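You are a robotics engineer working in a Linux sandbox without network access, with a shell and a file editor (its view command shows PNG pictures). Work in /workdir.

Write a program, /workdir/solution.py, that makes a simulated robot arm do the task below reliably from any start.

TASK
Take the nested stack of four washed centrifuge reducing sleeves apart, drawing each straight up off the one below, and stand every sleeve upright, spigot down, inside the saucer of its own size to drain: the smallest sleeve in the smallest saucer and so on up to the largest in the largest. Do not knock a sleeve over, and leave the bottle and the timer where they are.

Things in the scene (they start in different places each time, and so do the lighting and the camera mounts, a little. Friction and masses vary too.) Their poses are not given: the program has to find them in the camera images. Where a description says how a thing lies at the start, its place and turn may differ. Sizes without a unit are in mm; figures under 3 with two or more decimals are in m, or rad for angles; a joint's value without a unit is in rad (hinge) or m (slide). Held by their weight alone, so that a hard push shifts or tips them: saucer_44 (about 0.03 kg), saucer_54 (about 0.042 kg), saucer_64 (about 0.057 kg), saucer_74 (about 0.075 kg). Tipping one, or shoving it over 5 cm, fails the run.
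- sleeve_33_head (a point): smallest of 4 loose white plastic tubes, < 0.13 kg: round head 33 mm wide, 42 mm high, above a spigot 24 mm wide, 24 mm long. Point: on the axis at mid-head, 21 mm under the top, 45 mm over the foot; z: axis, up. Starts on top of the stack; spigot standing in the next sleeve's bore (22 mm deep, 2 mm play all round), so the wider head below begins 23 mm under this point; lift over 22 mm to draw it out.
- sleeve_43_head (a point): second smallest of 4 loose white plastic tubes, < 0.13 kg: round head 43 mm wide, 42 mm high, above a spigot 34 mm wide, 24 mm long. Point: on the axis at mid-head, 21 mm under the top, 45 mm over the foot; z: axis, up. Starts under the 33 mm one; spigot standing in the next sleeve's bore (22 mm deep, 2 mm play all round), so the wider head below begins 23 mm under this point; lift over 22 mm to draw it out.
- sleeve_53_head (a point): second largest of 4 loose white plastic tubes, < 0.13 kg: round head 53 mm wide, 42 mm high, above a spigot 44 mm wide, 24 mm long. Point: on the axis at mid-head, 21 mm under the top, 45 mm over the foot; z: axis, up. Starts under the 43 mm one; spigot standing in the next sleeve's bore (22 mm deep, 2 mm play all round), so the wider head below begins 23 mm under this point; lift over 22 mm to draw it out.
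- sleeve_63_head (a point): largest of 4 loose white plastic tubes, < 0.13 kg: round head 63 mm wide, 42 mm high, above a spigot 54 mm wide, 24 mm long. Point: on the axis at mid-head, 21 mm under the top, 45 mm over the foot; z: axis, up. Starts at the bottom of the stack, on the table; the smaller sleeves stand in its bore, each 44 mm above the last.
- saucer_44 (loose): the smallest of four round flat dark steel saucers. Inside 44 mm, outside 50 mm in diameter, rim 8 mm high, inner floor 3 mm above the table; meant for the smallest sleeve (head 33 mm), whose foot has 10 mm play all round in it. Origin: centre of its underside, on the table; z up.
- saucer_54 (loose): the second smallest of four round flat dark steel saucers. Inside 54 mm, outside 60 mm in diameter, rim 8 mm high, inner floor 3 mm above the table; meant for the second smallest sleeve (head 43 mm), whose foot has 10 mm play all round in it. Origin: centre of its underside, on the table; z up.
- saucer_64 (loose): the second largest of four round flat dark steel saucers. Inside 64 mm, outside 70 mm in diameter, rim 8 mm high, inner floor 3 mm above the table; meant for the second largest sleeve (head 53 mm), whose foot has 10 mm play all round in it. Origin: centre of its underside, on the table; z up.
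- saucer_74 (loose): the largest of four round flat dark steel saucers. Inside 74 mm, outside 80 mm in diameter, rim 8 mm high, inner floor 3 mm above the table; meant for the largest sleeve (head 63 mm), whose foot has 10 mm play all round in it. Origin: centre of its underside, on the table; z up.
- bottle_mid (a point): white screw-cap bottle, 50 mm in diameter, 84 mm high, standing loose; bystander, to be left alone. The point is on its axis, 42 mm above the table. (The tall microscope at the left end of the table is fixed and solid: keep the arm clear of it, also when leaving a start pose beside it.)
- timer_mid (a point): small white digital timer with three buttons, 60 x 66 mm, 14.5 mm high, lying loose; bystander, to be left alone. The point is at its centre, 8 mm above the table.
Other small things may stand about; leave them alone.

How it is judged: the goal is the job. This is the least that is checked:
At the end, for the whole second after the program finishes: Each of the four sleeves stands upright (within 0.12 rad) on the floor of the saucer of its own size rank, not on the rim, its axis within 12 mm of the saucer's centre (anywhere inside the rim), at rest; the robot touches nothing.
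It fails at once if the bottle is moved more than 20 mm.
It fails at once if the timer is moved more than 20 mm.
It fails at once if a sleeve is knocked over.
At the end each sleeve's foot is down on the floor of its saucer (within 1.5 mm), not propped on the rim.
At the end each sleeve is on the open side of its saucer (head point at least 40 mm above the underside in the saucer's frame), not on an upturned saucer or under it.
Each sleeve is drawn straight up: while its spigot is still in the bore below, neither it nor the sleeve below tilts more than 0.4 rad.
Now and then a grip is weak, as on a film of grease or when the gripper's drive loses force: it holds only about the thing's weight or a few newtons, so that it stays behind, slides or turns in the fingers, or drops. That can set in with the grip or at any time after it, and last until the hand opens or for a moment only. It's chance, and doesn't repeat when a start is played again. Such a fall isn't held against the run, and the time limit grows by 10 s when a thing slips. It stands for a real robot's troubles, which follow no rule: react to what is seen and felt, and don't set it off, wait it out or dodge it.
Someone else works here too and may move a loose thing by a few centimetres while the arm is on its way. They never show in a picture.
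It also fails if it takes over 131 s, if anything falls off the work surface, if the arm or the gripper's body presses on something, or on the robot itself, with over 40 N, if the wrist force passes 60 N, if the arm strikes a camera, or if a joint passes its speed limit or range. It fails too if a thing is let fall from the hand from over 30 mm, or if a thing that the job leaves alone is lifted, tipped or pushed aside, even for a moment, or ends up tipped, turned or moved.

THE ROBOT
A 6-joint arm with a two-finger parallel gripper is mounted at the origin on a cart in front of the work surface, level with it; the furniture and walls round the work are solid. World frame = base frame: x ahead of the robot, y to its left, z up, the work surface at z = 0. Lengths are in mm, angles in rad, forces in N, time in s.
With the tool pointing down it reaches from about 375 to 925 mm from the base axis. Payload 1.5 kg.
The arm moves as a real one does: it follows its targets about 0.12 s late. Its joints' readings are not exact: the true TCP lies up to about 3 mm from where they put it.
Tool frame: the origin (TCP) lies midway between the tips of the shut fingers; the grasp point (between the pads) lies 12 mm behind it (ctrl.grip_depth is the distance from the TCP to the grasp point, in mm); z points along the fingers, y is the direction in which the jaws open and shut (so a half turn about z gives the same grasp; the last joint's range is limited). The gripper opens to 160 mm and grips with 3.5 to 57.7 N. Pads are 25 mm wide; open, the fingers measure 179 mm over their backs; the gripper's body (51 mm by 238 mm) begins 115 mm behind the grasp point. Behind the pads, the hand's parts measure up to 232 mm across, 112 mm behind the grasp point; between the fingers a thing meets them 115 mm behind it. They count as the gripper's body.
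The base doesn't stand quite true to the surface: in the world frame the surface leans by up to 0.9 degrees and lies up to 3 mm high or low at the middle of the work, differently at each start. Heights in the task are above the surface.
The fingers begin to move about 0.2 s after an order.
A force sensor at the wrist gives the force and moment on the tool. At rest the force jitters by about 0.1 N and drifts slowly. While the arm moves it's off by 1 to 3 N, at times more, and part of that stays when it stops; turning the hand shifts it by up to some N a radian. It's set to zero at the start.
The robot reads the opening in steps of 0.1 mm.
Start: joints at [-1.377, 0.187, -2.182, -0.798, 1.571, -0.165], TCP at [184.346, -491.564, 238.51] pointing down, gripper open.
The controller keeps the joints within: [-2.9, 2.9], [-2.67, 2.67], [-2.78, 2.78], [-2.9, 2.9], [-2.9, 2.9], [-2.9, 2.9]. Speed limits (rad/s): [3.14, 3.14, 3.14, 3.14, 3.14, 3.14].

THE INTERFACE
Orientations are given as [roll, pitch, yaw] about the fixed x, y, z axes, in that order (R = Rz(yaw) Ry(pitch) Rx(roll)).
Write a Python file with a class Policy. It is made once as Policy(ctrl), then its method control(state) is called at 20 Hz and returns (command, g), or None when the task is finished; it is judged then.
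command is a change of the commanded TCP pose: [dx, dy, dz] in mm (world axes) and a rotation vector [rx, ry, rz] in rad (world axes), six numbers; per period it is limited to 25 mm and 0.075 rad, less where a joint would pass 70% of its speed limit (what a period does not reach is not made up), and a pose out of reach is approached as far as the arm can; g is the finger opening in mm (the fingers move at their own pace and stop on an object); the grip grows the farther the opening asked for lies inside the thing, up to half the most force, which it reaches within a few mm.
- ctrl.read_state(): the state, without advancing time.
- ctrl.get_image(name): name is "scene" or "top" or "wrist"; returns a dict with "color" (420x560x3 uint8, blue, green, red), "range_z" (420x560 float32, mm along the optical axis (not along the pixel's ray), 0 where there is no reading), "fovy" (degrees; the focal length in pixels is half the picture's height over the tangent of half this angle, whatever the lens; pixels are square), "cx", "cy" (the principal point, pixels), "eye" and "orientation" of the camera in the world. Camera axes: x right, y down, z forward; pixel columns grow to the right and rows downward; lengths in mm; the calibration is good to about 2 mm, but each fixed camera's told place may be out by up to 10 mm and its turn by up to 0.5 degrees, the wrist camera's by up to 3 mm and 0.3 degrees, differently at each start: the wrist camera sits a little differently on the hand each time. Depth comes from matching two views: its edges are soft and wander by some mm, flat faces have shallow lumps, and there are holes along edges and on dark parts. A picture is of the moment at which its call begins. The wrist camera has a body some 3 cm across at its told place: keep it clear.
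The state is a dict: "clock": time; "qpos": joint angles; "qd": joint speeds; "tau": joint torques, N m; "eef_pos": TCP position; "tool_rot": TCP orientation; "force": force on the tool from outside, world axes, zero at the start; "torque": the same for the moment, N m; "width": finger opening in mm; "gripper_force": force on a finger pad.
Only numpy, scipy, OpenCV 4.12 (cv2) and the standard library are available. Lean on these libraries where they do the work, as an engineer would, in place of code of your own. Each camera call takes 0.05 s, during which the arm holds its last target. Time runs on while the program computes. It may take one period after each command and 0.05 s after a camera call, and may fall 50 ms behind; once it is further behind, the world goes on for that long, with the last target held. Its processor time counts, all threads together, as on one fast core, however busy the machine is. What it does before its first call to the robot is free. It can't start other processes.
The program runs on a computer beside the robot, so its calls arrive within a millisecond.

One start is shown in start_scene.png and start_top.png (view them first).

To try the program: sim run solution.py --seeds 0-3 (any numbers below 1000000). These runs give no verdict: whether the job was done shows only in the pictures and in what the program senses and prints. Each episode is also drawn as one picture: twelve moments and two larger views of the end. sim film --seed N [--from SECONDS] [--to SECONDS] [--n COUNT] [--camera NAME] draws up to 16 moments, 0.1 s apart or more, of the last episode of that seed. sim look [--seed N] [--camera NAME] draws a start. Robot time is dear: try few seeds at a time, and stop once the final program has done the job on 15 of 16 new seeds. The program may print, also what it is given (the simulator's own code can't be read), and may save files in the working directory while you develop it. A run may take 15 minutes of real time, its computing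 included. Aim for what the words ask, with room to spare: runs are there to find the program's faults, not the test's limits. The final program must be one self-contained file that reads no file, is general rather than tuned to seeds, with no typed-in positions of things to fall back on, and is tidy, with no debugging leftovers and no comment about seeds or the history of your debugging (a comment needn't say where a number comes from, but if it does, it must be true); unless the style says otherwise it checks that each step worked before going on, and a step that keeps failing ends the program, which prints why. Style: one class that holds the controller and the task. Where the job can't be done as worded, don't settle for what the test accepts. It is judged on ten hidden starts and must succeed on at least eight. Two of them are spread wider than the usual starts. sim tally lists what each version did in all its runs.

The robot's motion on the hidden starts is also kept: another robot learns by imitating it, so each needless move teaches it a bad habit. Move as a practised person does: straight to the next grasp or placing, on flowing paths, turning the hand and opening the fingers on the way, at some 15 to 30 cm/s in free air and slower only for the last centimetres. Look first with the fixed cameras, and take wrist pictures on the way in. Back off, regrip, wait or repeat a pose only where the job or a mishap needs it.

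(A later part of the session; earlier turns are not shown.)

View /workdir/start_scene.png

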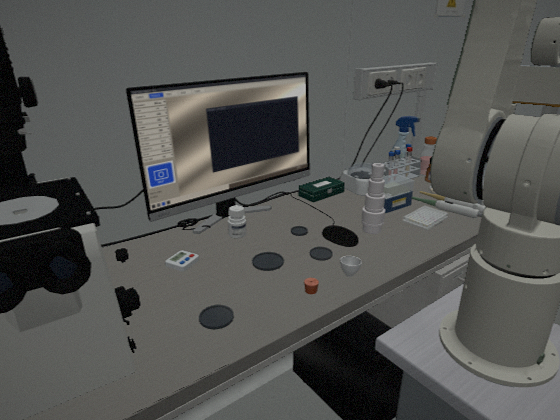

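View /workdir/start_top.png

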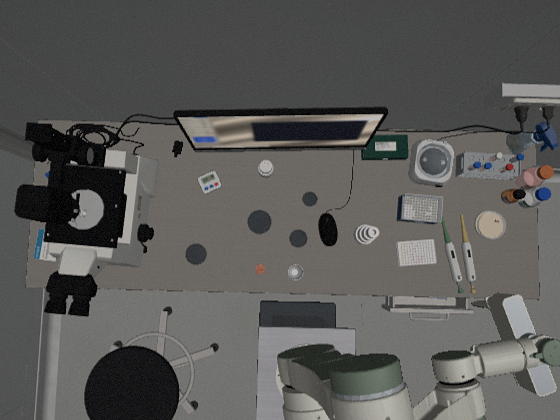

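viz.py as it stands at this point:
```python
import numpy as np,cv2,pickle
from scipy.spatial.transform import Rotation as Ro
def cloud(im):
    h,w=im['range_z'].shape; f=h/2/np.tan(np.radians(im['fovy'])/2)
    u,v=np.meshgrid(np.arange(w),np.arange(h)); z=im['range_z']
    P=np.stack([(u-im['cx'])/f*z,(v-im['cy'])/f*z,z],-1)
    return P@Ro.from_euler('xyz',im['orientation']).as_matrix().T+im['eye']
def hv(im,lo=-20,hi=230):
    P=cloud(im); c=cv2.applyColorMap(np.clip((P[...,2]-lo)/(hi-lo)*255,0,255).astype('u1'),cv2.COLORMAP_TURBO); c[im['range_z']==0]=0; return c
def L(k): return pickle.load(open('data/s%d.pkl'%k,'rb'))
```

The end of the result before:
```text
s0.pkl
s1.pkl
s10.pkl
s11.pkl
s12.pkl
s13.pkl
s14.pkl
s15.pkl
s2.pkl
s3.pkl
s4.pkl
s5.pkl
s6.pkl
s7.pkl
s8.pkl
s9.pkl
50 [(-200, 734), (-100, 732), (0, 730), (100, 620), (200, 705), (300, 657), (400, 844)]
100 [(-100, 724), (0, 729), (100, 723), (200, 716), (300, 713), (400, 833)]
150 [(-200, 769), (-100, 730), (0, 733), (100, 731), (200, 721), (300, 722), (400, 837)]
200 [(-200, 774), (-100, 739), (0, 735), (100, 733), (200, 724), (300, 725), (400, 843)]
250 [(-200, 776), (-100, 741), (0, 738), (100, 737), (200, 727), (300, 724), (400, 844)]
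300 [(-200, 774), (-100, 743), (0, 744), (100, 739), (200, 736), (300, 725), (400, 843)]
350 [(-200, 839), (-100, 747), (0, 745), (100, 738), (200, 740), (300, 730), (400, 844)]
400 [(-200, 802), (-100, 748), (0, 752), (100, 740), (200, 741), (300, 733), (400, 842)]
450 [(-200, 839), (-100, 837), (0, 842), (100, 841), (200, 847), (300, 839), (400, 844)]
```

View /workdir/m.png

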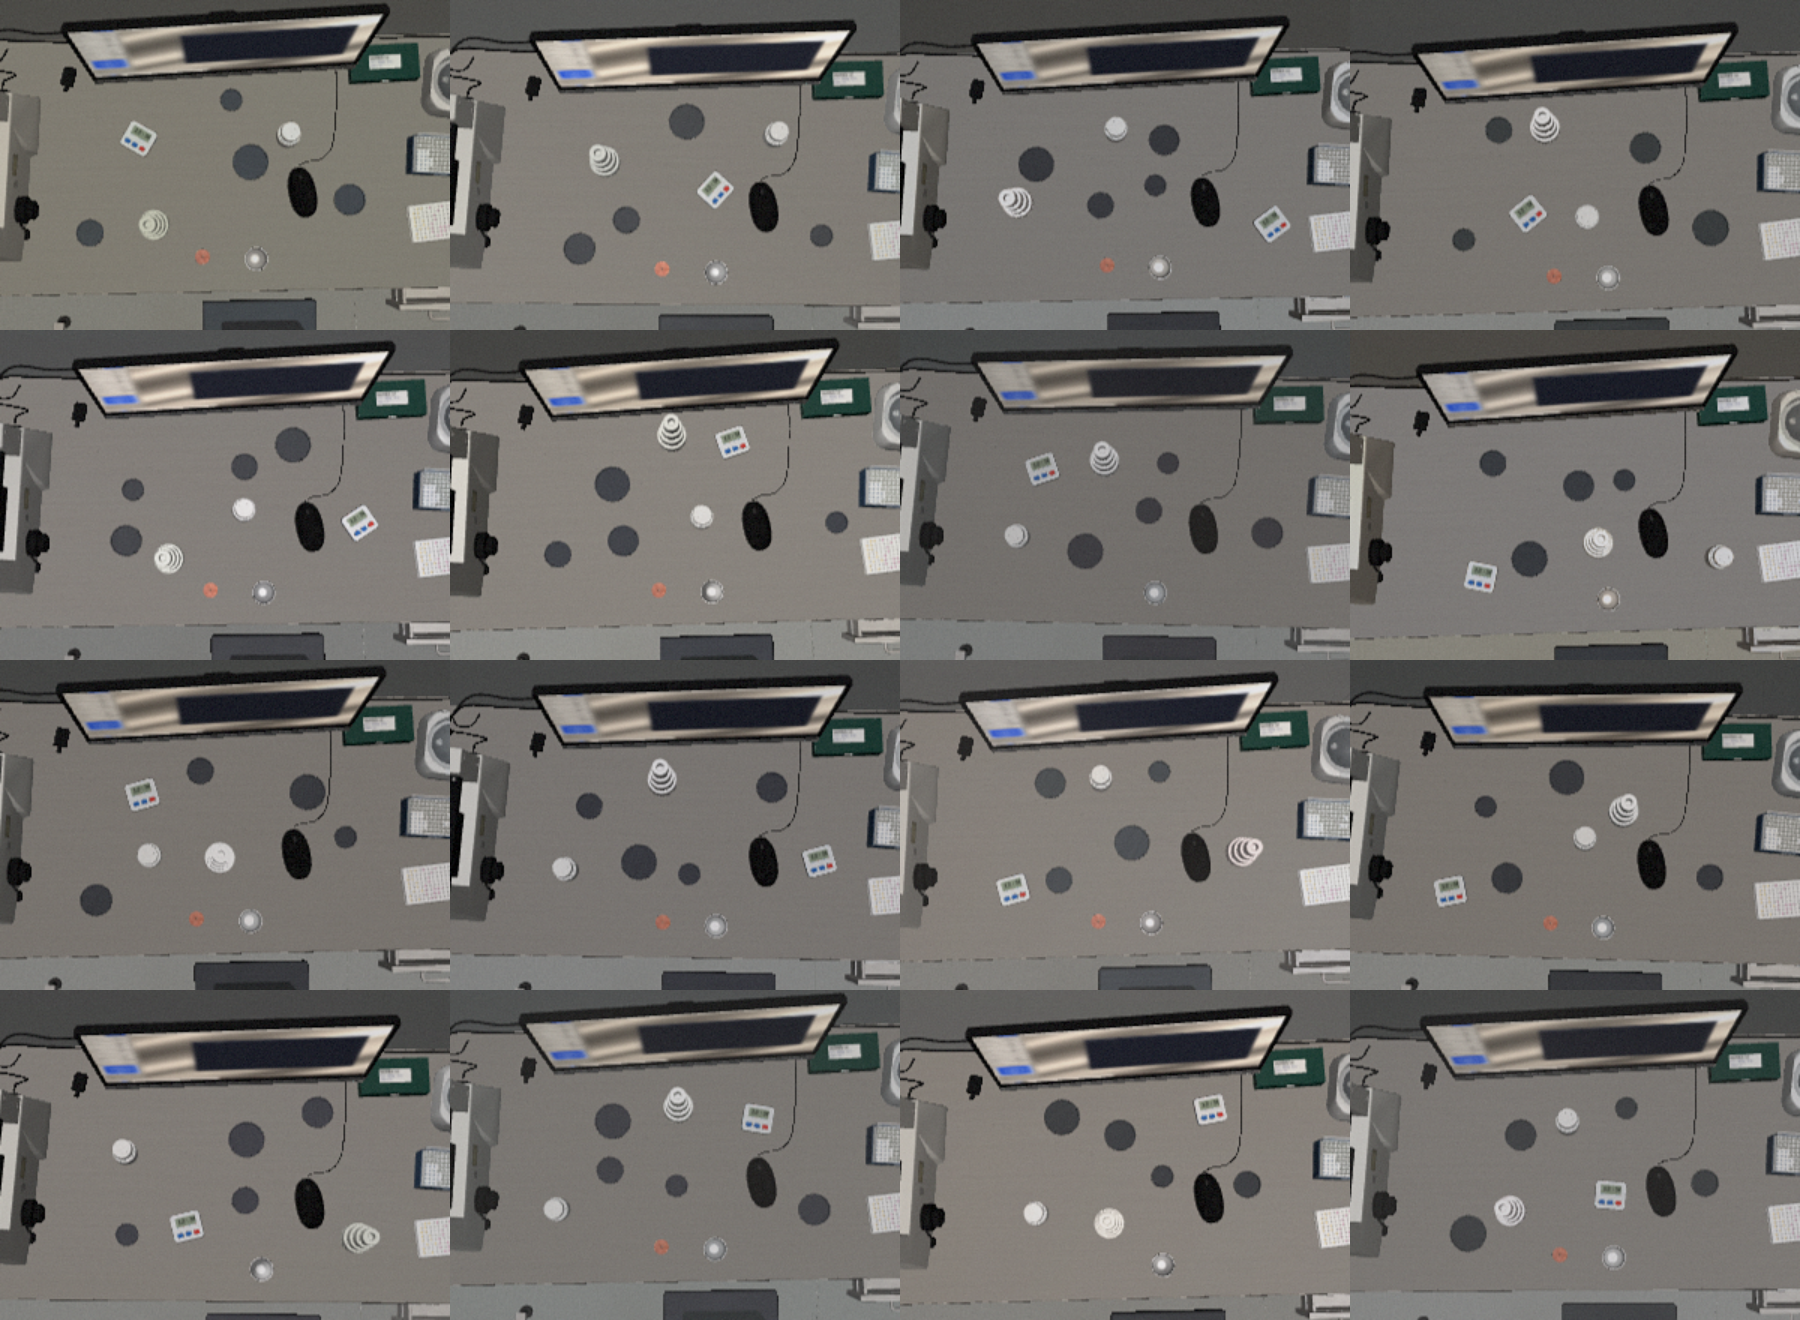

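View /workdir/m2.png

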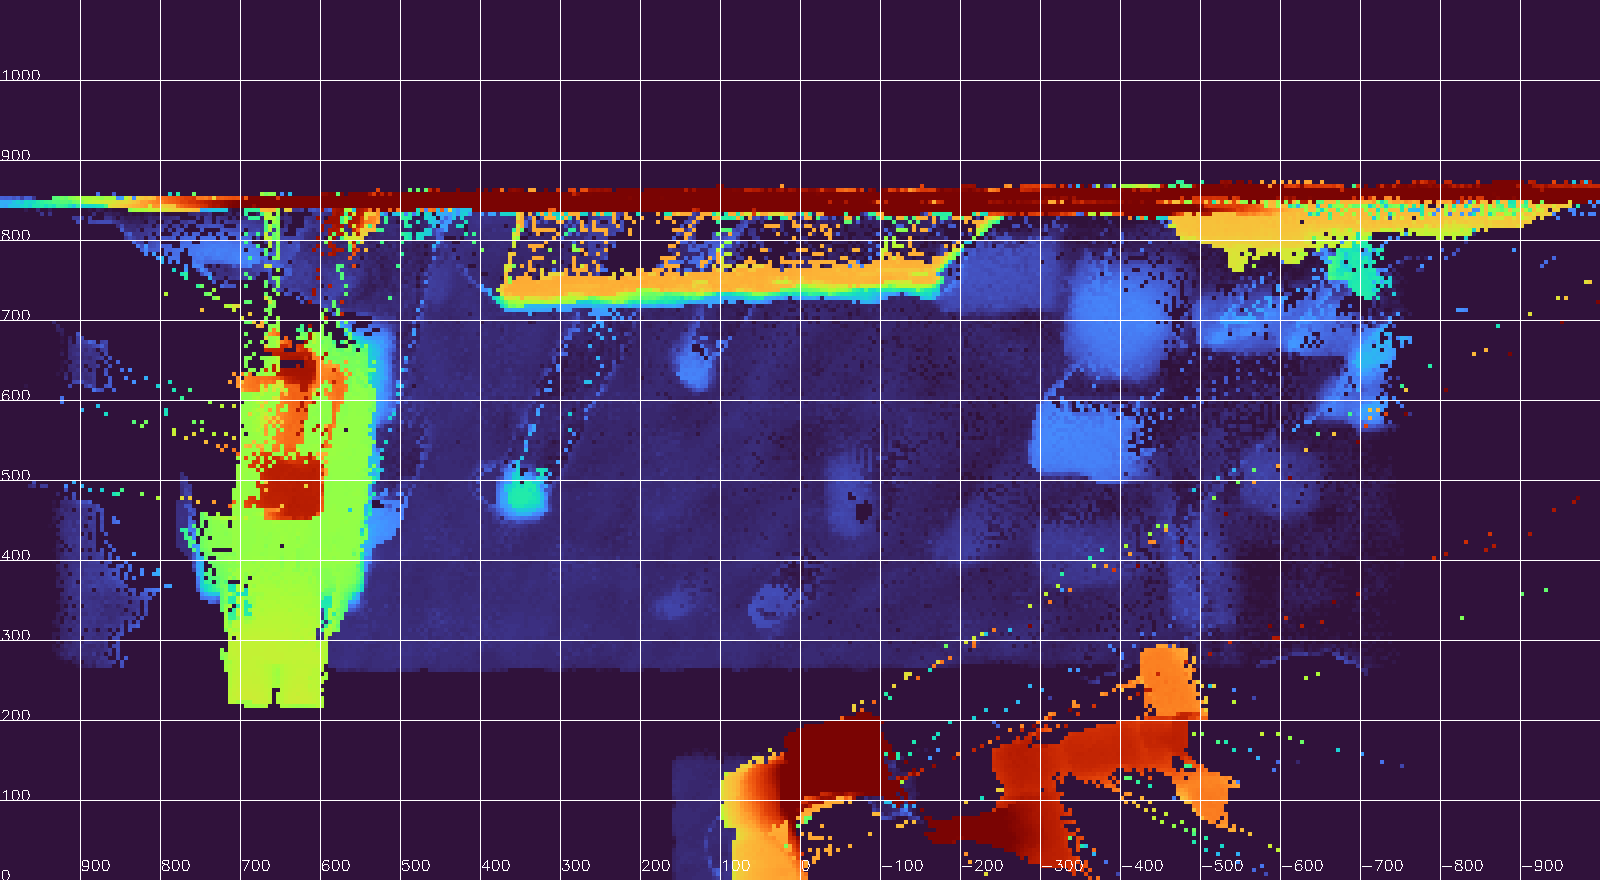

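```bash
cd /workdir; cat > det.py <<'E'
from viz import *
from scipy import ndimage as ni
def plane(P,m):
    Q=P[m][::3]; w=np.abs(Q[:,2]-np.median(Q[:,2]))<15
    A=np.c_[Q[:,:2],np.ones(len(Q))]
    for t in (10,7,6):
        c=np.linalg.lstsq(A[w],Q[w,2],rcond=None)[0]; w=np.abs(A@c-Q[:,2])<t
    return c
def det(im):
    P=cloud(im); ok=im['range_z']>0
    m=ok&(P[...,0]>300)&(P[...,0]<705)&(P[...,1]>-300)&(P[...,1]<470)
    c=plane(P,m); H=P[...,2]-P[...,:2]@c[:2]-c[2]
    g=im['color'].astype('f4').mean(2); t=np.median(g[m])
    u=dict(im); u['range_z']=np.ones_like(g); D=cloud(u)-im['eye']; n=np.r_[-c[:2],1]
    T=im['eye']+D*((c[2]+6-n@im['eye'])/(D@n))[...,None]
    lab,k=ni.label(ni.binary_opening(m&(g<.8*t)|(~ok&(g<.8*t)),iterations=2)); S=[]
    for i in range(1,k+1):
        q=T[lab==i][:,:2]
        if 80<len(q)<900:
            e=4*np.sqrt(np.linalg.eigvalsh(np.cov(q.T)))
            if e[1]/e[0]<1.2 and 300<q.mean(0)[0]<720: S.append((e.mean().round(1),q.mean(0).round(),round(float(np.median(g[lab==i])/t),2)))
    q=P[m&(H>150)&(H<230)&(g>t*1.1)]
    return c,sorted(S,key=lambda s:s[0]),np.median(q,0),len(q)
if __name__=='__main__':
  for k in range(16):
    c,S,s,n=det(L(k)['top']); print(k,c.round(4),[(float(a),*map(int,b),d) for a,b,d in S],s.round(),n)
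E
python3 det.py
```

```text
0 [-1.26000e-02  3.00000e-03  1.00474e+01] [(49.8, 673, 104, 0.58), (59.8, 387, 417, 0.59), (69.7, 448, -150, 0.59), (79.2, 535, 65, 0.59)] [407. 269. 185.] 107
1 [-7.90000e-03  7.40000e-03  1.59219e+01] [(49.6, 414, -185, 0.57), (59.0, 448, 239, 0.61), (69.0, 386, 341, 0.61), (79.3, 665, 107, 0.59)] [571. 275. 194.] 73
2 [-4.0000e-03  1.2600e-02 -7.3599e+00] [(49.8, 514, 49, 0.48), (59.9, 472, 173, 0.49), (70.4, 616, 26, 0.48), (80.4, 567, 316, 0.48)] [481. 341. 172.] 93
3 [-0.0185 -0.0013  1.2722] [(50.0, 416, 362, 0.51), (60.4, 656, 280, 0.52), (70.1, 605, -44, 0.51), (80.1, 424, -179, 0.51)] [647. 175. 170.] 95
4 [ 1.06000e-02 -3.40000e-03 -1.27193e+01] [(35.1, 584, 826, 0.12), (51.1, 563, 322, 0.57), (60.5, 611, 70, 0.57), (71.0, 448, 337, 0.57), (80.5, 660, -39, 0.57)] [406. 239. 176.] 66
5 [0.0037 0.0144 1.9418] [(50.4, 484, -237, 0.53), (59.7, 432, 386, 0.53), (69.8, 457, 239, 0.53), (80.3, 585, 261, 0.53)] [676. 122. 186.] 62
6 [-4.7000e-03 -1.8000e-03  4.3114e+00] [(50.3, 620, 16, 0.56), (59.7, 512, 56, 0.55), (70.4, 469, -208, 0.56), (79.2, 418, 196, 0.56)] [615. 155. 181.] 77
7 [-9.8000e-03 -8.0000e-04  6.7634e+00] [(50.1, 594, -9, 0.47), (60.5, 640, 284, 0.48), (70.0, 584, 94, 0.48), (79.9, 424, 207, 0.48)] [453.  56. 180.] 92
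8 [ 0.0135  0.01   -9.7847] [(49.6, 513, -173, 0.51), (59.3, 663, 145, 0.5), (70.6, 381, 374, 0.5), (80.1, 613, -91, 0.51)] [463. 109. 177.] 89
9 [-0.0055 -0.0078  0.9348] [(50.1, 455, 106, 0.5), (60.5, 606, 332, 0.48), (70.3, 651, -79, 0.49), (80.2, 480, 218, 0.5)] [653. 164. 177.] 69
10 [-0.0116  0.0134  5.4261] [(50.3, 669, 19, 0.61), (60.1, 431, 251, 0.63), (69.6, 650, 265, 0.63), (79.1, 509, 86, 0.64)] [ 480. -152.  175.] 72
11 [ 1.2600e-02 -1.6000e-03 -2.0068e+00] [(46.5, 523, 902, 0.16), (49.6, 595, 321, 0.49), (60.2, 448, -183, 0.49), (70.0, 436, 268, 0.49), (79.8, 665, 141, 0.5)] [577.  19. 185.] 75
12 [ 0.0032 -0.0058 -1.5863] [(50.0, 388, 334, 0.55), (59.7, 466, 77, 0.55), (70.2, 663, -80, 0.54), (79.9, 600, 76, 0.55)] [701. 255. 172.] 273
13 [1.7000e-03 7.9000e-03 4.8965e+00] [(49.5, 485, 132, 0.58), (59.7, 522, 276, 0.58), (70.6, 427, -168, 0.58), (79.0, 630, 270, 0.58)] [652. 126. 188.] 64
14 [ 0.005  -0.0086 -1.4722] [(50.7, 522, 48, 0.5), (60.2, 501, -138, 0.5), (70.5, 616, 139, 0.51), (80.5, 658, 267, 0.5)] [415. 165. 179.] 124
15 [-1.0000e-03  1.4600e-02 -4.0513e+00] [(50.0, 660, 16, 0.55), (60.3, 492, -153, 0.56), (69.9, 601, 250, 0.56), (79.7, 385, 365, 0.57)] [437. 264. 180.] 74
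```

```bash
cd /workdir; cat > probe.py <<'E'
import numpy as np,pickle
from scipy.spatial.transform import Rotation as Ro
def R(yaw,tilt): return Ro.from_euler('z',yaw)*Ro.from_euler('y',-tilt)*Ro.from_euler('x',np.pi)
class Policy:
    def __init__(s,c): s.c=c; s.g=s.run(); s.log=[]; s.im=[]
    def control(s,st):
        s.st=st
        if not hasattr(s,'p'): s.p=st['eef_pos'].copy(); s.R=Ro.from_euler('xyz',st['tool_rot'])
        s.log.append((st,s.p.copy(),s.R.as_rotvec()))
        r=next(s.g,None)
        if r is None: pickle.dump((s.log,s.im),open('/workdir/probe.pkl','wb'))
        return r
    def snap(s): s.im.append((s.c.read_state(),s.c.get_image('wrist')))
    def go(s,p,Rt,T,g,snap=()):
        p0=s.p.copy();R0=s.R;rv=(Rt*R0.inv()).as_rotvec();n=int(T*20)
        for i in range(1,n+9):
            u=min(1,i/n);u=u*u*(3-2*u);q=p0+(np.array(p)-p0)*u;Rq=Ro.from_rotvec(rv*u)*R0
            if i in snap: s.snap()
            c=np.r_[q-s.p,(Rq*s.R.inv()).as_rotvec()];s.p=q;s.R=Rq
            yield c,g
        s.snap()
    def run(s):
        yield from s.go([520,150,290],R(0,.3),3.5,80,(50,60))
        yield from s.go([571,275,250],R(0,.3),1.2,80,(12,))
        yield from s.go([571,275,205],R(0,.3),.6,80)
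        yield from s.go([571,275,170],R(0,.3),.6,80)
        yield from s.go([571,275,240],R(0,.3),.6,80)
        yield from s.go([448,239,150],R(.5,.3),1.2,40)
        yield from s.go([448,239,60],R(.5,0),1,10)
        yield from s.go([386,341,120],R(1.,0.1),1,50)
        yield from s.go([410,50,150],R(-.5,0.15),2,60)
E
sim run probe.py --seeds 0; python3 -c "
from viz import *
log,im=pickle.load(open('probe.pkl','rb'))
ims=[i['color'] for s,i in im];print(len(ims))
cv2.imwrite('m.png',np.vstack([np.hstack(ims[i:i+3]) for i in range(0,12,3)]))
ims=[hv(i) for s,i in im]
cv2.imwrite('m2.png',np.vstack([np.hstack(ims[i:i+3]) for i in range(0,12,3)]))
np.set_printoptions(precision=3,suppress=True,linewidth=200)
for s,i in im:
  R=Ro.from_euler('xyz',s['tool_rot']);print(s['clock'],s['eef_pos'],s['qpos'],R.inv().apply(i['eye']-s['eef_pos']),(R.inv()*Ro.from_euler('xyz',i['orientation'])).as_rotvec(),s['force'])
for s,p,r in log[::4]: print(round(s['clock'],2),p,s['eef_pos']-p,(Ro.from_euler('xyz',s['tool_rot'])*Ro.from_rotvec(r).inv()).as_rotvec(),s['width'],s['force'])
"
```

View /workdir/m.png

View /workdir/m2.png

```text
seed 0: ran (17.2 s)
  peaks (forces smoothed over 0.04 s; joint_speed as a share of its limit): {'wrist_N': 2.86, 'joint_speed': 0.27}
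seed 0 drawn, picture: /workdir/pics/film_17_0.png
1 run
12
2.45 [433.418 -18.35  281.366] [-0.258 -0.132 -2.582 -1.12   1.594  0.058] [  74.534   -5.423 -198.908] [-0.186 -0.186  1.563] [-1.2    0.531 -0.671]
3.0 [488.15   85.53  290.136] [ 0.009  0.022 -2.464 -1.202  1.552  0.119] [  74.535   -5.423 -198.909] [-0.186 -0.186  1.563] [-1.479 -1.238 -0.246]
4.0 [521.038 143.949 294.846] [ 0.131  0.119 -2.362 -1.221  1.528  0.125] [  74.535   -5.422 -198.911] [-0.186 -0.186  1.563] [-1.673 -0.376 -0.671]
4.6 [536.921 182.944 282.04 ] [ 0.208  0.207 -2.303 -1.245  1.505  0.198] [  74.534   -5.422 -198.908] [-0.186 -0.186  1.563] [-1.084 -0.439 -0.442]
5.7 [572.054 268.94  254.829] [ 0.35   0.388 -2.136 -1.249  1.462  0.335] [  74.534   -5.424 -198.912] [-0.186 -0.186  1.563] [-1.465 -0.531 -0.533]
6.75 [572.41  269.339 210.194] [ 0.35   0.498 -2.171 -1.394  1.462  0.335] [  74.535   -5.423 -198.91 ] [-0.186 -0.186  1.563] [-1.233 -0.191 -0.296]
7.8 [572.254 269.314 174.957] [ 0.35   0.591 -2.188 -1.504  1.462  0.335] [  74.535   -5.424 -198.91 ] [-0.186 -0.186  1.563] [-0.977 -0.173 -0.524]
8.85 [571.473 269.094 243.91 ] [ 0.35   0.412 -2.146 -1.281  1.462  0.335] [  74.536   -5.424 -198.912] [-0.186 -0.186  1.563] [-1.389 -0.299 -0.703]
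10.5 [449.752 233.564 155.26 ] [ 0.27   0.596 -2.606 -1.939  1.639 -0.219] [  74.534   -5.423 -198.907] [-0.186 -0.186  1.563] [-1.41  -0.885 -0.359]
11.95 [448.831 233.028  64.728] [ 0.307  0.667 -2.391 -1.501  1.571 -0.193] [  74.535   -5.423 -198.909] [-0.186 -0.186  1.563] [-1.147 -1.126 -0.316]
13.4 [386.736 335.108 124.828] [ 0.517  0.515 -2.442 -1.488  1.621 -0.481] [  74.535   -5.423 -198.908] [-0.186 -0.186  1.563] [-1.796 -1.66  -0.184]
15.85 [411.18   44.408 154.959] [-0.054  0.381 -2.739 -1.696  1.498  0.441] [  74.536   -5.421 -198.91 ] [-0.186 -0.186  1.563] [-0.68   0.163 -0.276]
0.0 [ 183.243 -485.785  233.682] [0. 0. 0.] [-0.  0.  0.] 160.00799999999998 [0. 0. 0.]
0.2 [ 186.417 -479.794  234.213] [-2.734 -6.213  0.782] [-0.002  0.002 -0.009] 160.00799999999998 [-1.02 -0.2  -0.57]
0.4 [ 195.433 -462.771  235.721] [ -4.95  -14.737   2.799] [-0.007  0.002 -0.02 ] 128.029 [-0.641 -0.406  0.201]
0.6 [ 209.54  -436.138  238.08 ] [ -7.087 -20.454   3.283] [-0.008  0.003 -0.029] 87.80099999999999 [-0.748 -0.563 -0.142]
0.8 [ 227.982 -401.32   241.164] [ -9.231 -24.949   3.257] [-0.007  0.004 -0.037] 80.11699999999999 [-0.771 -0.067 -0.523]
1.0 [ 250.006 -359.74   244.847] [-11.167 -28.58    3.207] [-0.007  0.004 -0.044] 80.00399999999999 [-0.418 -0.072 -0.753]
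1.2 [ 274.857 -312.822  249.003] [-12.719 -31.438   3.209] [-0.006  0.004 -0.05 ] 80.00399999999999 [ 0.165  0.538 -0.638]
1.4 [ 301.782 -261.989  253.506] [-13.874 -33.54    3.254] [-0.005  0.003 -0.054] 80.00399999999999 [-0.615  1.027 -0.633]
1.6 [ 330.026 -208.664  258.229] [-14.615 -34.887   3.351] [-0.005  0.002 -0.056] 80.00399999999999 [-0.645  0.76  -0.229]
1.8 [ 358.836 -154.272  263.048] [-14.806 -35.316   3.504] [-0.003 -0.    -0.057] 80.00399999999999 [-1.31   0.209 -0.553]
2.0 [ 387.457 -100.236  267.834] [-14.662 -34.979   4.025] [-0.002 -0.003 -0.056] 80.00399999999999 [-1.005 -0.038 -0.127]
2.2 [415.136 -47.979 272.463] [-15.109 -33.418   3.244] [ 0.    -0.002 -0.053] 80.00399999999999 [-2.106 -0.177 -0.53 ]
2.4 [441.118   1.074 276.808] [-14.112 -31.616   3.522] [ 0.002 -0.004 -0.049] 80.00399999999999 [-1.008 -0.095 -0.974]
2.65 [464.65   45.501 280.744] [-12.527 -27.429   3.36 ] [ 0.002 -0.004 -0.041] 80.00399999999999 [-1.497 -0.473 -0.804]
2.85 [484.977  83.878 284.143] [-11.038 -25.596   3.862] [ 0.003 -0.006 -0.037] 80.00399999999999 [-0.944 -0.836 -0.076]
3.1 [501.346 114.782 286.88 ] [ -5.55  -14.594   4.431] [ 0.003 -0.01  -0.017] 80.00399999999999 [-0.002  2.579 -0.088]
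3.3 [513.002 136.788 288.83 ] [ -5.335 -16.891   4.235] [ 0.001 -0.01  -0.021] 80.00399999999999 [-1.064 -0.435 -0.749]
3.5 [519.191 148.473 289.865] [ -1.912 -11.064   4.082] [-0.    -0.011 -0.011] 80.00399999999999 [-0.944  0.217 -0.843]
3.7 [520. 150. 290.] [ 0.796 -6.14   4.598] [-0.002 -0.013 -0.002] 80.00399999999999 [-1.278 -0.258 -0.595]
3.9 [520. 150. 290.] [ 0.875 -6.062  4.675] [-0.002 -0.014 -0.001] 80.00399999999999 [-1.416 -0.747 -0.831]
4.15 [521.003 152.459 289.213] [ 0.175 -8.347  5.724] [-0.003 -0.014 -0.001] 80.00399999999999 [-1.714 -0.558 -0.502]
4.35 [527.969 169.531 283.75 ] [ -3.    -16.655   8.714] [-0.002 -0.015 -0.002] 80.00399999999999 [-1.603 -1.618 -0.766]
4.55 [539.184 197.02  274.954] [ -5.101 -21.202   9.487] [-0.002 -0.013 -0.001] 80.00399999999999 [-0.97  -0.208 -0.852]
4.8 [551.816 227.98  265.046] [ -5.584 -21.68    9.354] [-0.003 -0.013 -0.001] 80.00399999999999 [-1.792 -1.044 -0.276]
5.0 [563.031 255.469 256.25 ] [ -4.645 -19.816   8.91 ] [-0.002 -0.013 -0.   ] 80.00399999999999 [-0.891 -0.59  -0.676]
5.2 [569.997 272.541 250.787] [ -2.028 -13.317   6.948] [-0.002 -0.014  0.   ] 80.00399999999999 [-1.133 -0.485 -1.142]
5.4 [571. 275. 250.] [ 0.834 -6.109  4.658] [-0.002 -0.014 -0.   ] 80.00399999999999 [-1.298  0.173 -0.906]
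5.6 [571. 275. 250.] [ 0.913 -6.107  4.669] [-0.003 -0.014 -0.001] 80.00399999999999 [-1.545 -0.778 -0.737]
5.85 [571.    275.    246.667] [ 1.171 -6.019  8.263] [-0.002 -0.014 -0.001] 80.00399999999999 [-1.403 -0.667 -0.438]
6.05 [571.  275.  227.5] [ 2.301 -5.53  18.161] [-0.001 -0.018 -0.001] 80.00399999999999 [-1.322 -0.36   0.351]
6.25 [571.    275.    208.333] [ 1.029 -6.092 13.216] [-0.003 -0.012 -0.001] 80.00399999999999 [-1.71  -0.518 -0.54 ]
6.45 [571. 275. 205.] [ 0.531 -6.295  3.341] [-0.004 -0.01  -0.001] 80.00399999999999 [-1.502 -0.398 -1.368]
6.65 [571. 275. 205.] [ 1.265 -5.727  4.801] [-0.002 -0.014 -0.001] 80.00399999999999 [-1.47  -0.544 -0.908]
6.9 [571.    275.    202.407] [ 1.277 -5.695  7.715] [-0.002 -0.015 -0.001] 80.00399999999999 [-1.641 -0.391 -0.448]
7.1 [571.  275.  187.5] [ 1.802 -5.494 15.367] [-0.001 -0.017 -0.001] 80.00399999999999 [-1.204 -0.116  0.408]
7.3 [571.    275.    172.593] [ 0.733 -5.865 11.103] [-0.003 -0.012 -0.001] 80.00399999999999 [-1.326 -0.725 -0.953]
7.5 [571. 275. 170.] [ 0.518 -5.985  3.727] [-0.003 -0.011 -0.001] 80.00399999999999 [-1.122 -0.587 -1.083]
7.7 [571. 275. 170.] [ 1.087 -5.758  4.584] [-0.002 -0.014 -0.001] 80.00399999999999 [-1.303 -0.423 -0.83 ]
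7.95 [571.    275.    175.185] [ 1.2   -5.719  0.001] [-0.002 -0.014 -0.001] 80.00399999999999 [-1.072 -0.191 -0.641]
8.15 [571. 275. 205.] [ -0.51   -6.338 -15.226] [-0.004 -0.009 -0.001] 80.00399999999999 [-1.881 -0.911 -1.351]
8.35 [571.    275.    234.815] [ 0.767 -5.797 -9.16 ] [-0.002 -0.016 -0.001] 80.00399999999999 [-1.823 -1.225  0.268]
8.55 [571. 275. 240.] [ 1.702 -5.379  7.335] [ 0.    -0.021 -0.001] 80.00399999999999 [-1.339 -0.254  1.027]
8.75 [571. 275. 240.] [ 0.413 -5.984  4.192] [-0.003 -0.013 -0.001] 80.00399999999999 [-1.104 -0.396 -0.457]
9.0 [568.58  274.292 238.229] [ 3.168 -5.092  5.985] [-0.003 -0.013 -0.009] 80.00399999999999 [-1.342 -0.671 -0.434]
9.2 [551.781 269.375 225.938] [12.183 -1.567 13.715] [-0.001 -0.017 -0.04 ] 67.461 [-0.642 -0.825 -0.323]
9.4 [524.733 261.458 206.146] [17.075 -0.281 17.09 ] [ 0.001 -0.016 -0.061] 41.019 [-1.799 -0.728  0.462]
9.6 [494.267 252.542 183.854] [18.631 -0.034 18.079] [ 0.002 -0.016 -0.067] 40.001999999999995 [-0.412 -1.426  0.589]
9.8 [467.219 244.625 164.062] [16.488 -0.945 16.121] [ 0.003 -0.016 -0.058] 40.001999999999995 [-1.531 -0.769 -0.314]
10.0 [450.42  239.708 151.771] [10.362 -3.06  10.979] [ 0.004 -0.015 -0.034] 40.001999999999995 [-1.926 -0.645 -1.227]
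10.2 [448. 239. 150.] [ 2.569 -5.484  4.805] [ 0.004 -0.013 -0.004] 40.001999999999995 [-1.998 -1.323 -1.259]
10.4 [448. 239. 150.] [ 2.179 -5.3    5.429] [ 0.005 -0.015 -0.   ] 40.001999999999995 [-1.545 -1.022 -0.466]
10.65 [448.   239.   147.48] [ 1.489 -5.583  7.645] [ 0.009 -0.022 -0.   ] 40.001999999999995 [-1.365 -0.956 -0.181]
10.85 [448.   239.   130.56] [ 1.064 -6.568 15.472] [ 0.021 -0.044 -0.002] 27.458999999999996 [-2.013 -1.314 -0.215]
11.05 [448. 239. 105.] [ 1.219 -6.532 19.538] [ 0.028 -0.056 -0.002] 10.395999999999999 [-0.807 -0.947 -0.009]
11.25 [448.   239.    79.44] [ 1.181 -6.414 18.671] [ 0.027 -0.053 -0.001] 10.057 [-1.491 -0.748 -0.029]
11.45 [448.   239.    62.52] [ 1.095 -6.352 12.877] [ 0.019 -0.037 -0.001] 9.943999999999999 [-1.38  -1.27  -1.169]
11.65 [448. 239.  60.] [ 1.079 -6.265  5.146] [ 0.006 -0.015 -0.001] 9.943999999999999 [-1.334 -0.878 -0.158]
11.85 [448. 239.  60.] [ 0.622 -6.136  4.635] [ 0.005 -0.013 -0.   ] 9.943999999999999 [-1.604 -1.219 -0.126]
12.1 [446.264 241.856  61.68 ] [ 2.643 -8.64   3.096] [ 0.003 -0.011 -0.014] 9.943999999999999 [-1.23  -1.506 -0.356]
12.3 [434.608 261.032  72.96 ] [  8.418 -18.03   -2.765] [-0.003 -0.003 -0.058] 22.599999999999998 [-1.426 -1.491 -1.017]
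12.5 [417. 290.  90.] [ 10.794 -21.905  -4.747] [-0.004  0.    -0.079] 49.041999999999994 [-1.538 -0.743 -0.528]
12.7 [399.392 318.968 107.04 ] [ 10.572 -20.457  -3.361] [-0.    -0.002 -0.075] 49.946 [-1.66 -2.14 -0.01]
12.9 [387.736 338.144 118.32 ] [  6.423 -13.897   0.691] [ 0.005 -0.006 -0.044] 49.946 [-1.966 -1.189 -0.3  ]
13.1 [386. 341. 120.] [ 1.082 -5.878  5.117] [ 0.011 -0.01  -0.003] 49.946 [-1.623 -0.934 -0.165]
13.3 [386. 341. 120.] [ 0.782 -5.955  4.818] [ 0.01  -0.009 -0.   ] 49.946 [-1.379 -2.003 -0.59 ]
13.55 [386.174 338.89  120.218] [ 0.56  -3.819  4.517] [ 0.01  -0.009  0.011] 49.946 [-1.8   -1.478 -0.279]
13.75 [387.458 323.322 121.823] [0.249 4.478 3.338] [ 0.009 -0.007  0.05 ] 58.081999999999994 [-1.53  -0.737 -0.247]
13.95 [389.75  295.531 124.688] [-0.241 10.545  2.907] [ 0.008 -0.008  0.083] 60.003 [-2.458 -1.091  0.167]
14.15 [392.762 259.011 128.452] [-0.414 15.08   2.61 ] [ 0.006 -0.008  0.106] 60.003 [-1.747 -0.01  -0.346]
14.35 [396.206 217.252 132.757] [-0.443 17.683  2.495] [ 0.003 -0.009  0.12 ] 60.003 [-1.321 -0.617 -0.343]
14.55 [399.794 173.748 137.243] [-0.34  18.335  2.552] [-0.    -0.01   0.123] 60.003 [-1.138 -0.678 -0.472]
14.75 [403.238 131.989 141.548] [-0.126 17.014  2.779] [-0.003 -0.01   0.117] 60.003 [-1.581 -0.832 -0.235]
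14.95 [406.25   95.469 145.312] [ 0.207 13.72   3.217] [-0.006 -0.011  0.1  ] 60.003 [-1.734 -0.742 -0.414]
15.15 [408.542  67.678 148.178] [1.173 8.475 4.383] [-0.007 -0.013  0.074] 60.003 [-1.756  0.067 -0.481]
15.35 [409.826  52.11  149.782] [1.742 1.233 5.201] [-0.008 -0.014  0.037] 60.003 [-0.673 -0.895 -0.642]
15.55 [410.  50. 150.] [ 1.55  -5.357  5.242] [-0.009 -0.013  0.003] 60.003 [-0.953 -0.745 -0.572]
15.75 [410.  50. 150.] [ 1.215 -5.563  4.98 ] [-0.008 -0.012  0.   ] 60.003 [-0.469 -0.055 -0.517]
```

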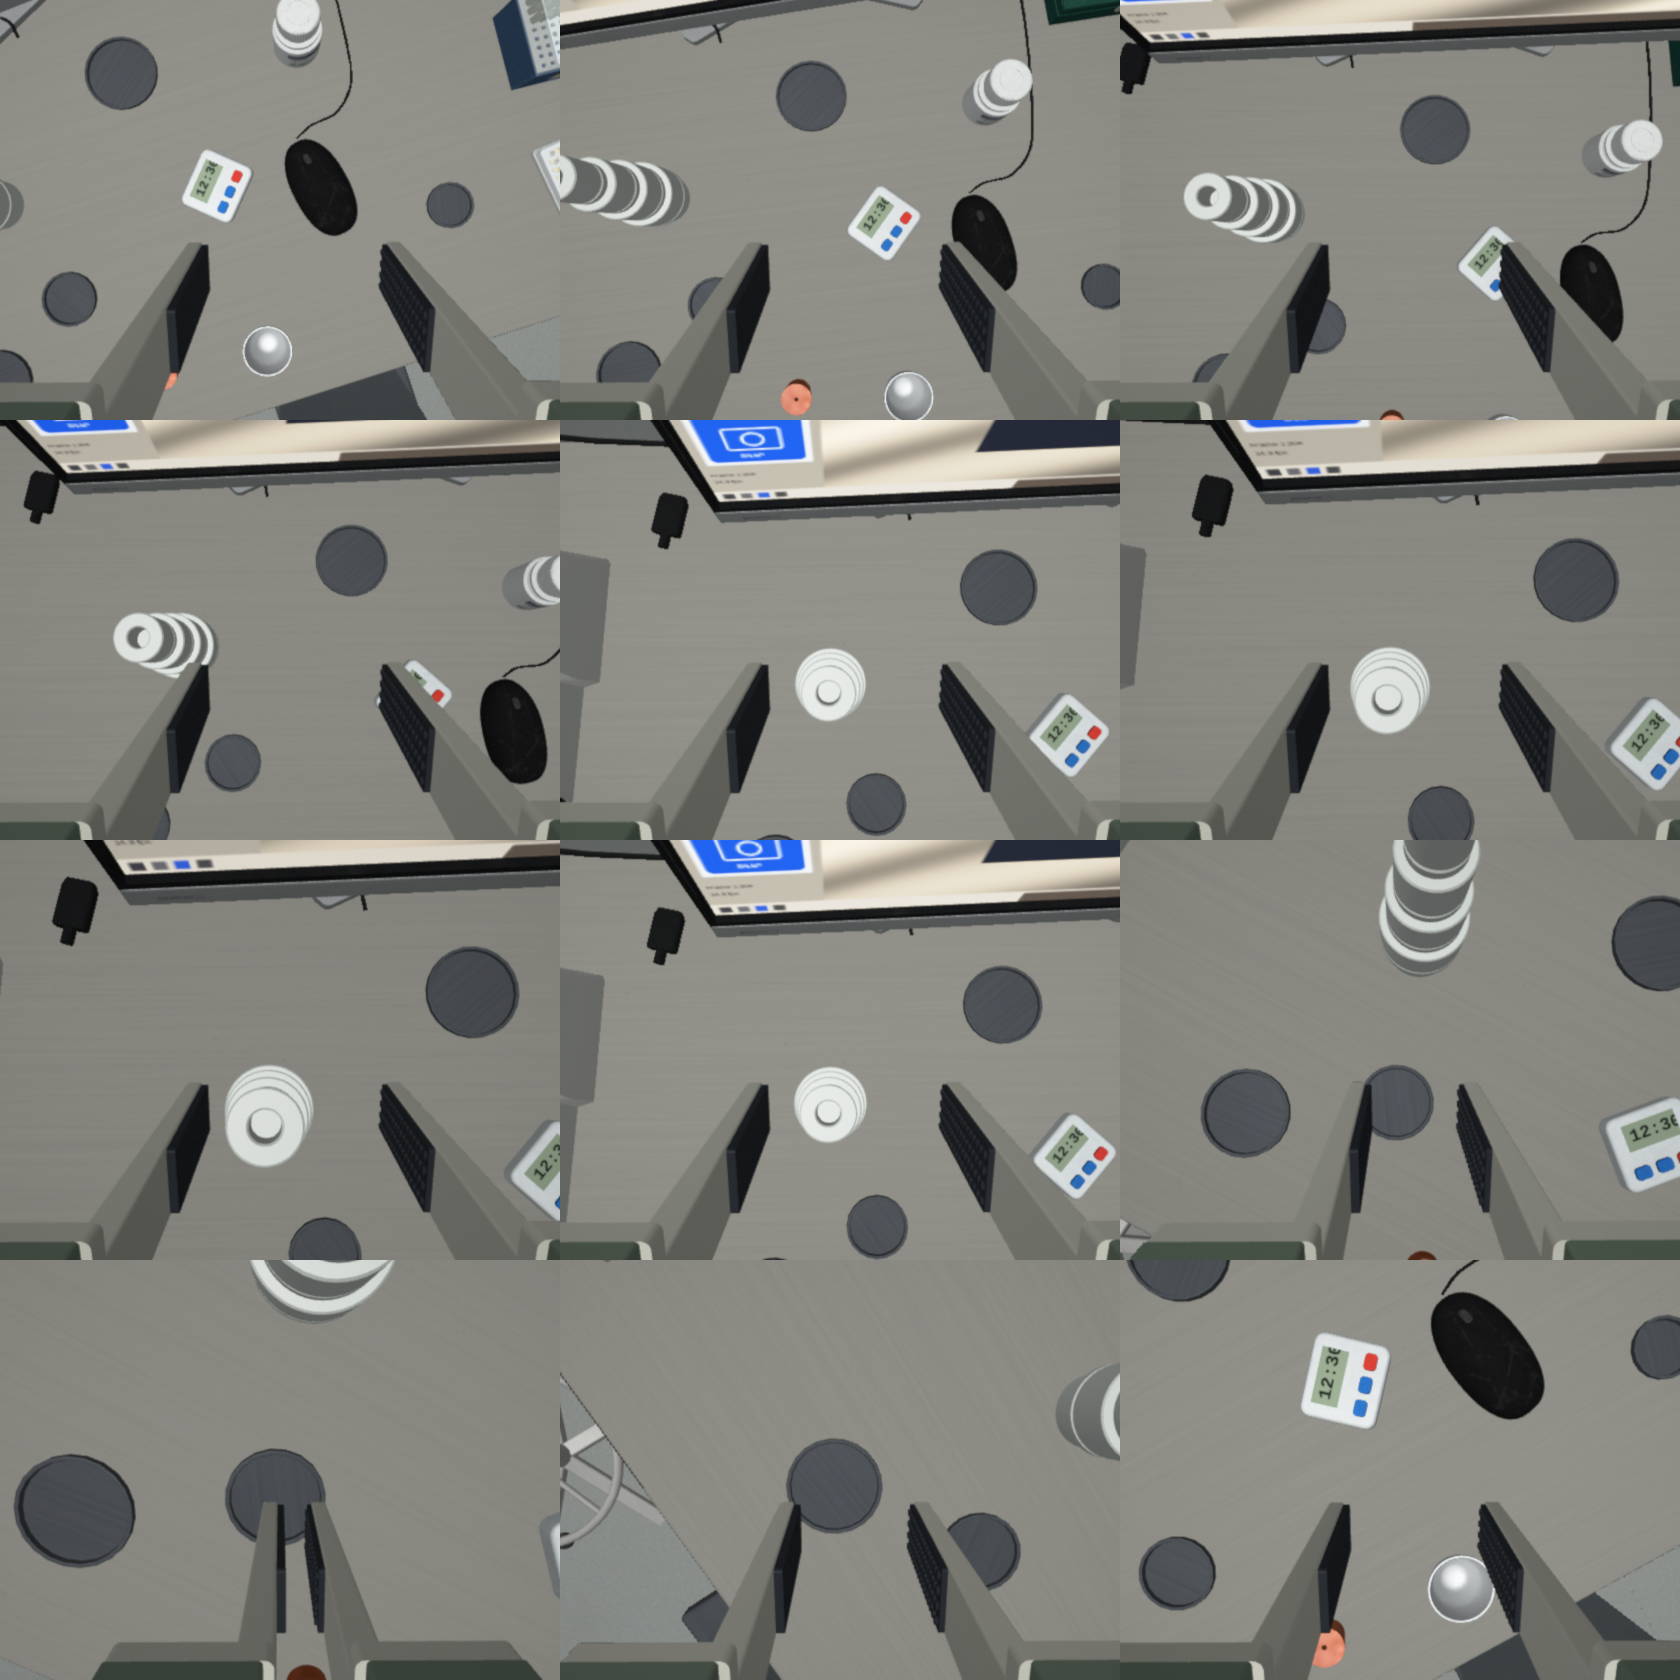

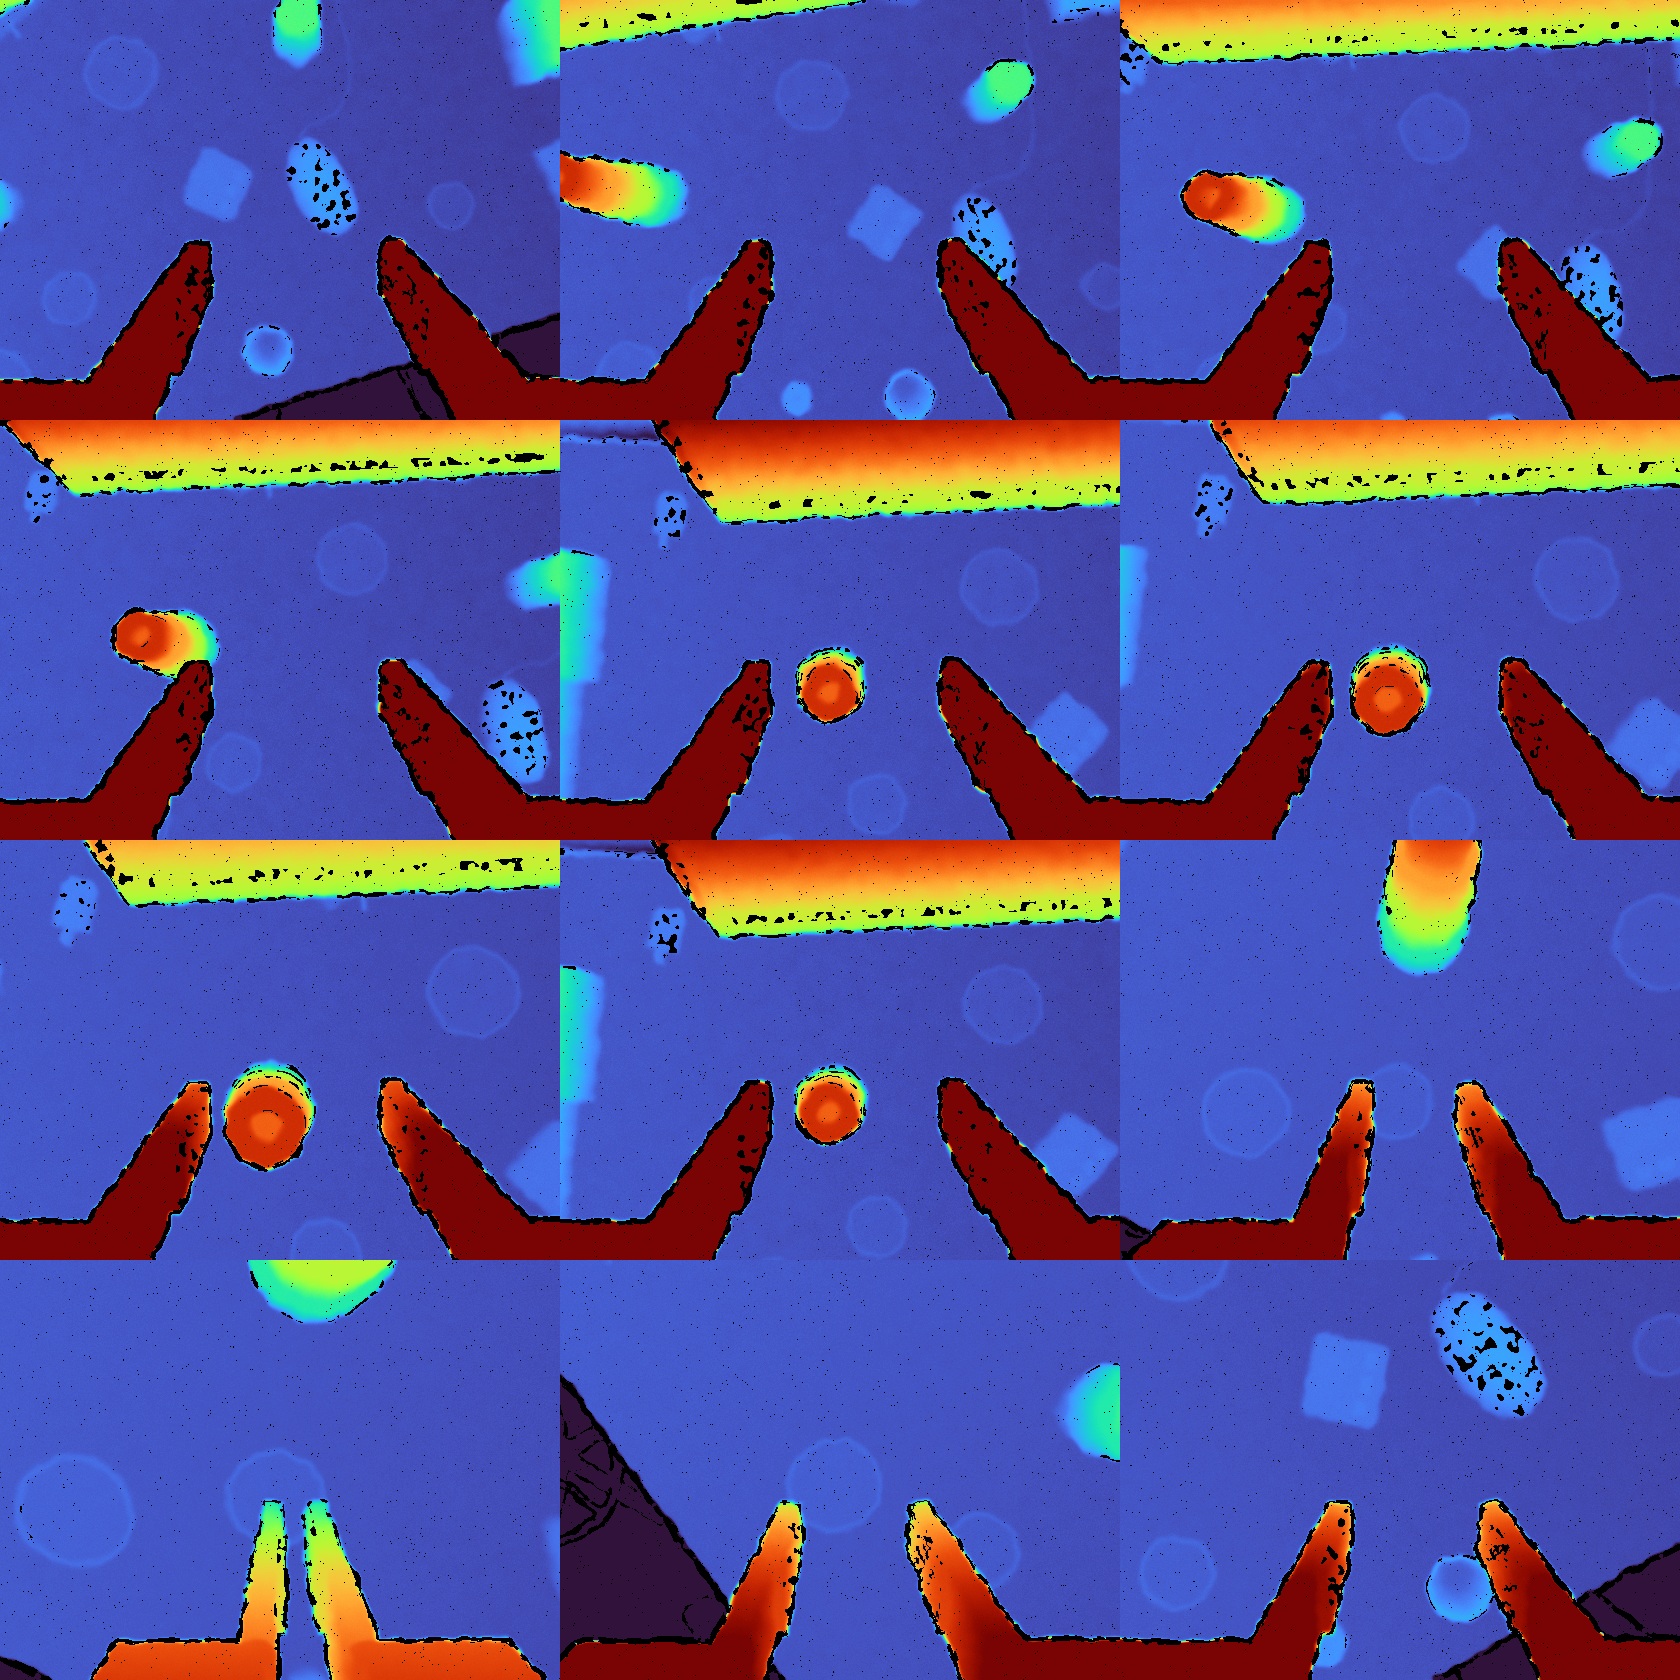

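```bash
cd /workdir; cat > kin.py <<'E'
from viz import *
from scipy.optimize import least_squares
np.set_printoptions(precision=3,suppress=True,linewidth=200)
log,im=pickle.load(open('probe.pkl','rb'))
for s,p,r in log[:8]: print(s['clock'],s['eef_pos'],s['qpos'],s['qd'],p)
Q=np.array([s['qpos'] for s,_,_ in log]);P=np.array([s['eef_pos'] for s,_,_ in log]);R=Ro.from_euler('xyz',[s['tool_rot'] for s,_,_ in log])
def fk(x,Q,sg):
    d1,a2,a3,off,d5,d6,a5=x
    z=lambda q:Ro.from_rotvec(np.outer(q,[0,0,1]));y=lambda q:Ro.from_rotvec(np.outer(q,[0,1,0]))
    R1=z(Q[:,0]);R2=R1*y(Q[:,1]);R3=R2*y(sg[0]*Q[:,2]);R4=R3*y(sg[1]*Q[:,3])
    return np.array([0,0,d1])+R2.apply([0,0,a2])+R3.apply([0,0,a3])+R1.apply([0,off,0])+R4.apply([a5,0,d5])+R.apply([0,0,d6])
for sg in [(1,1),(1,-1),(-1,1),(-1,-1)]:
    o=least_squares(lambda x:(fk(x,Q,sg)-P).ravel(),[200,400,400,80,100,300,0]);print(sg,o.x,np.abs(o.fun).max())
t=np.array([s['clock'] for s,_,_ in log]);C=np.array([p for _,p,_ in log])
for lag in (.06,.08,.1,.12,.14,.16,.18):
    e=P-np.stack([np.interp(t-lag,t,C[:,i]) for i in range(3)],1);print(lag,e[10:].mean(0),e[10:].std(0))
E
python3 kin.py
```

```text
0.0 [ 183.243 -485.785  233.682] [-1.377  0.187 -2.19  -0.792  1.571 -0.165] [ 0.     0.    -0.002 -0.001 -0.001 -0.   ] [ 183.243 -485.785  233.682]
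0.05 [ 183.241 -485.727  233.628] [-1.377  0.187 -2.19  -0.792  1.571 -0.165] [-0.    -0.    -0.001  0.002  0.    -0.   ] [ 183.448 -485.399  233.716]
0.1 [ 183.23  -485.72   233.683] [-1.377  0.187 -2.19  -0.792  1.571 -0.165] [-0.001 -0.007  0.001  0.    -0.001 -0.001] [ 184.052 -484.257  233.817]
0.15 [ 183.235 -485.803  234.037] [-1.377  0.186 -2.19  -0.792  1.571 -0.165] [ 0.004 -0.021 -0.006 -0.021 -0.006 -0.017] [ 185.046 -482.382  233.984]
0.2 [ 183.683 -486.007  234.995] [-1.376  0.185 -2.191 -0.794  1.571 -0.166] [ 0.029 -0.05  -0.029 -0.059  0.012 -0.02 ] [ 186.417 -479.794  234.213]
0.25 [ 184.896 -485.563  236.256] [-1.374  0.181 -2.193 -0.797  1.572 -0.168] [ 0.052 -0.078 -0.07  -0.066  0.02  -0.029] [ 188.152 -476.517  234.503]
0.3 [ 186.425 -483.934  237.236] [-1.371  0.177 -2.198 -0.8    1.573 -0.169] [ 0.07  -0.104 -0.116 -0.063  0.02  -0.038] [ 190.242 -472.572  234.852]
0.35 [ 188.269 -481.146  237.912] [-1.367  0.171 -2.205 -0.804  1.574 -0.171] [ 0.089 -0.129 -0.156 -0.07   0.027 -0.045] [ 192.673 -467.983  235.259]
(1, 1) [ 667.387   90.198 -301.865   98.515  -56.631  769.669  -73.816] 165.95100089301738
(1, -1) [ 395.106 1121.845 -146.611  100.993 -282.388  870.232 -445.93 ] 167.31795744073167
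(-1, 1) [339.56 420.47 333.94  86.33 206.47 275.17   0.  ] 5.115907697472721e-13
(-1, -1) [ 530.032  590.341 1086.69    83.735  -50.239  169.851  335.587] 98.56622174097205
0.06 [ 0.442 -7.291  5.363] [3.378 5.571 2.738]
0.08 [ 0.714 -6.636  5.249] [2.184 3.303 1.742]
0.1 [ 0.985 -5.981  5.134] [1.083 1.107 0.878]
0.12 [ 1.259 -5.321  5.02 ] [0.737 1.367 0.916]
0.14 [ 1.534 -4.66   4.906] [1.719 3.598 1.762]
0.16 [ 1.809 -3.996  4.793] [2.889 5.858 2.759]
0.18 [ 2.087 -3.33   4.679] [4.088 8.122 3.79 ]
```

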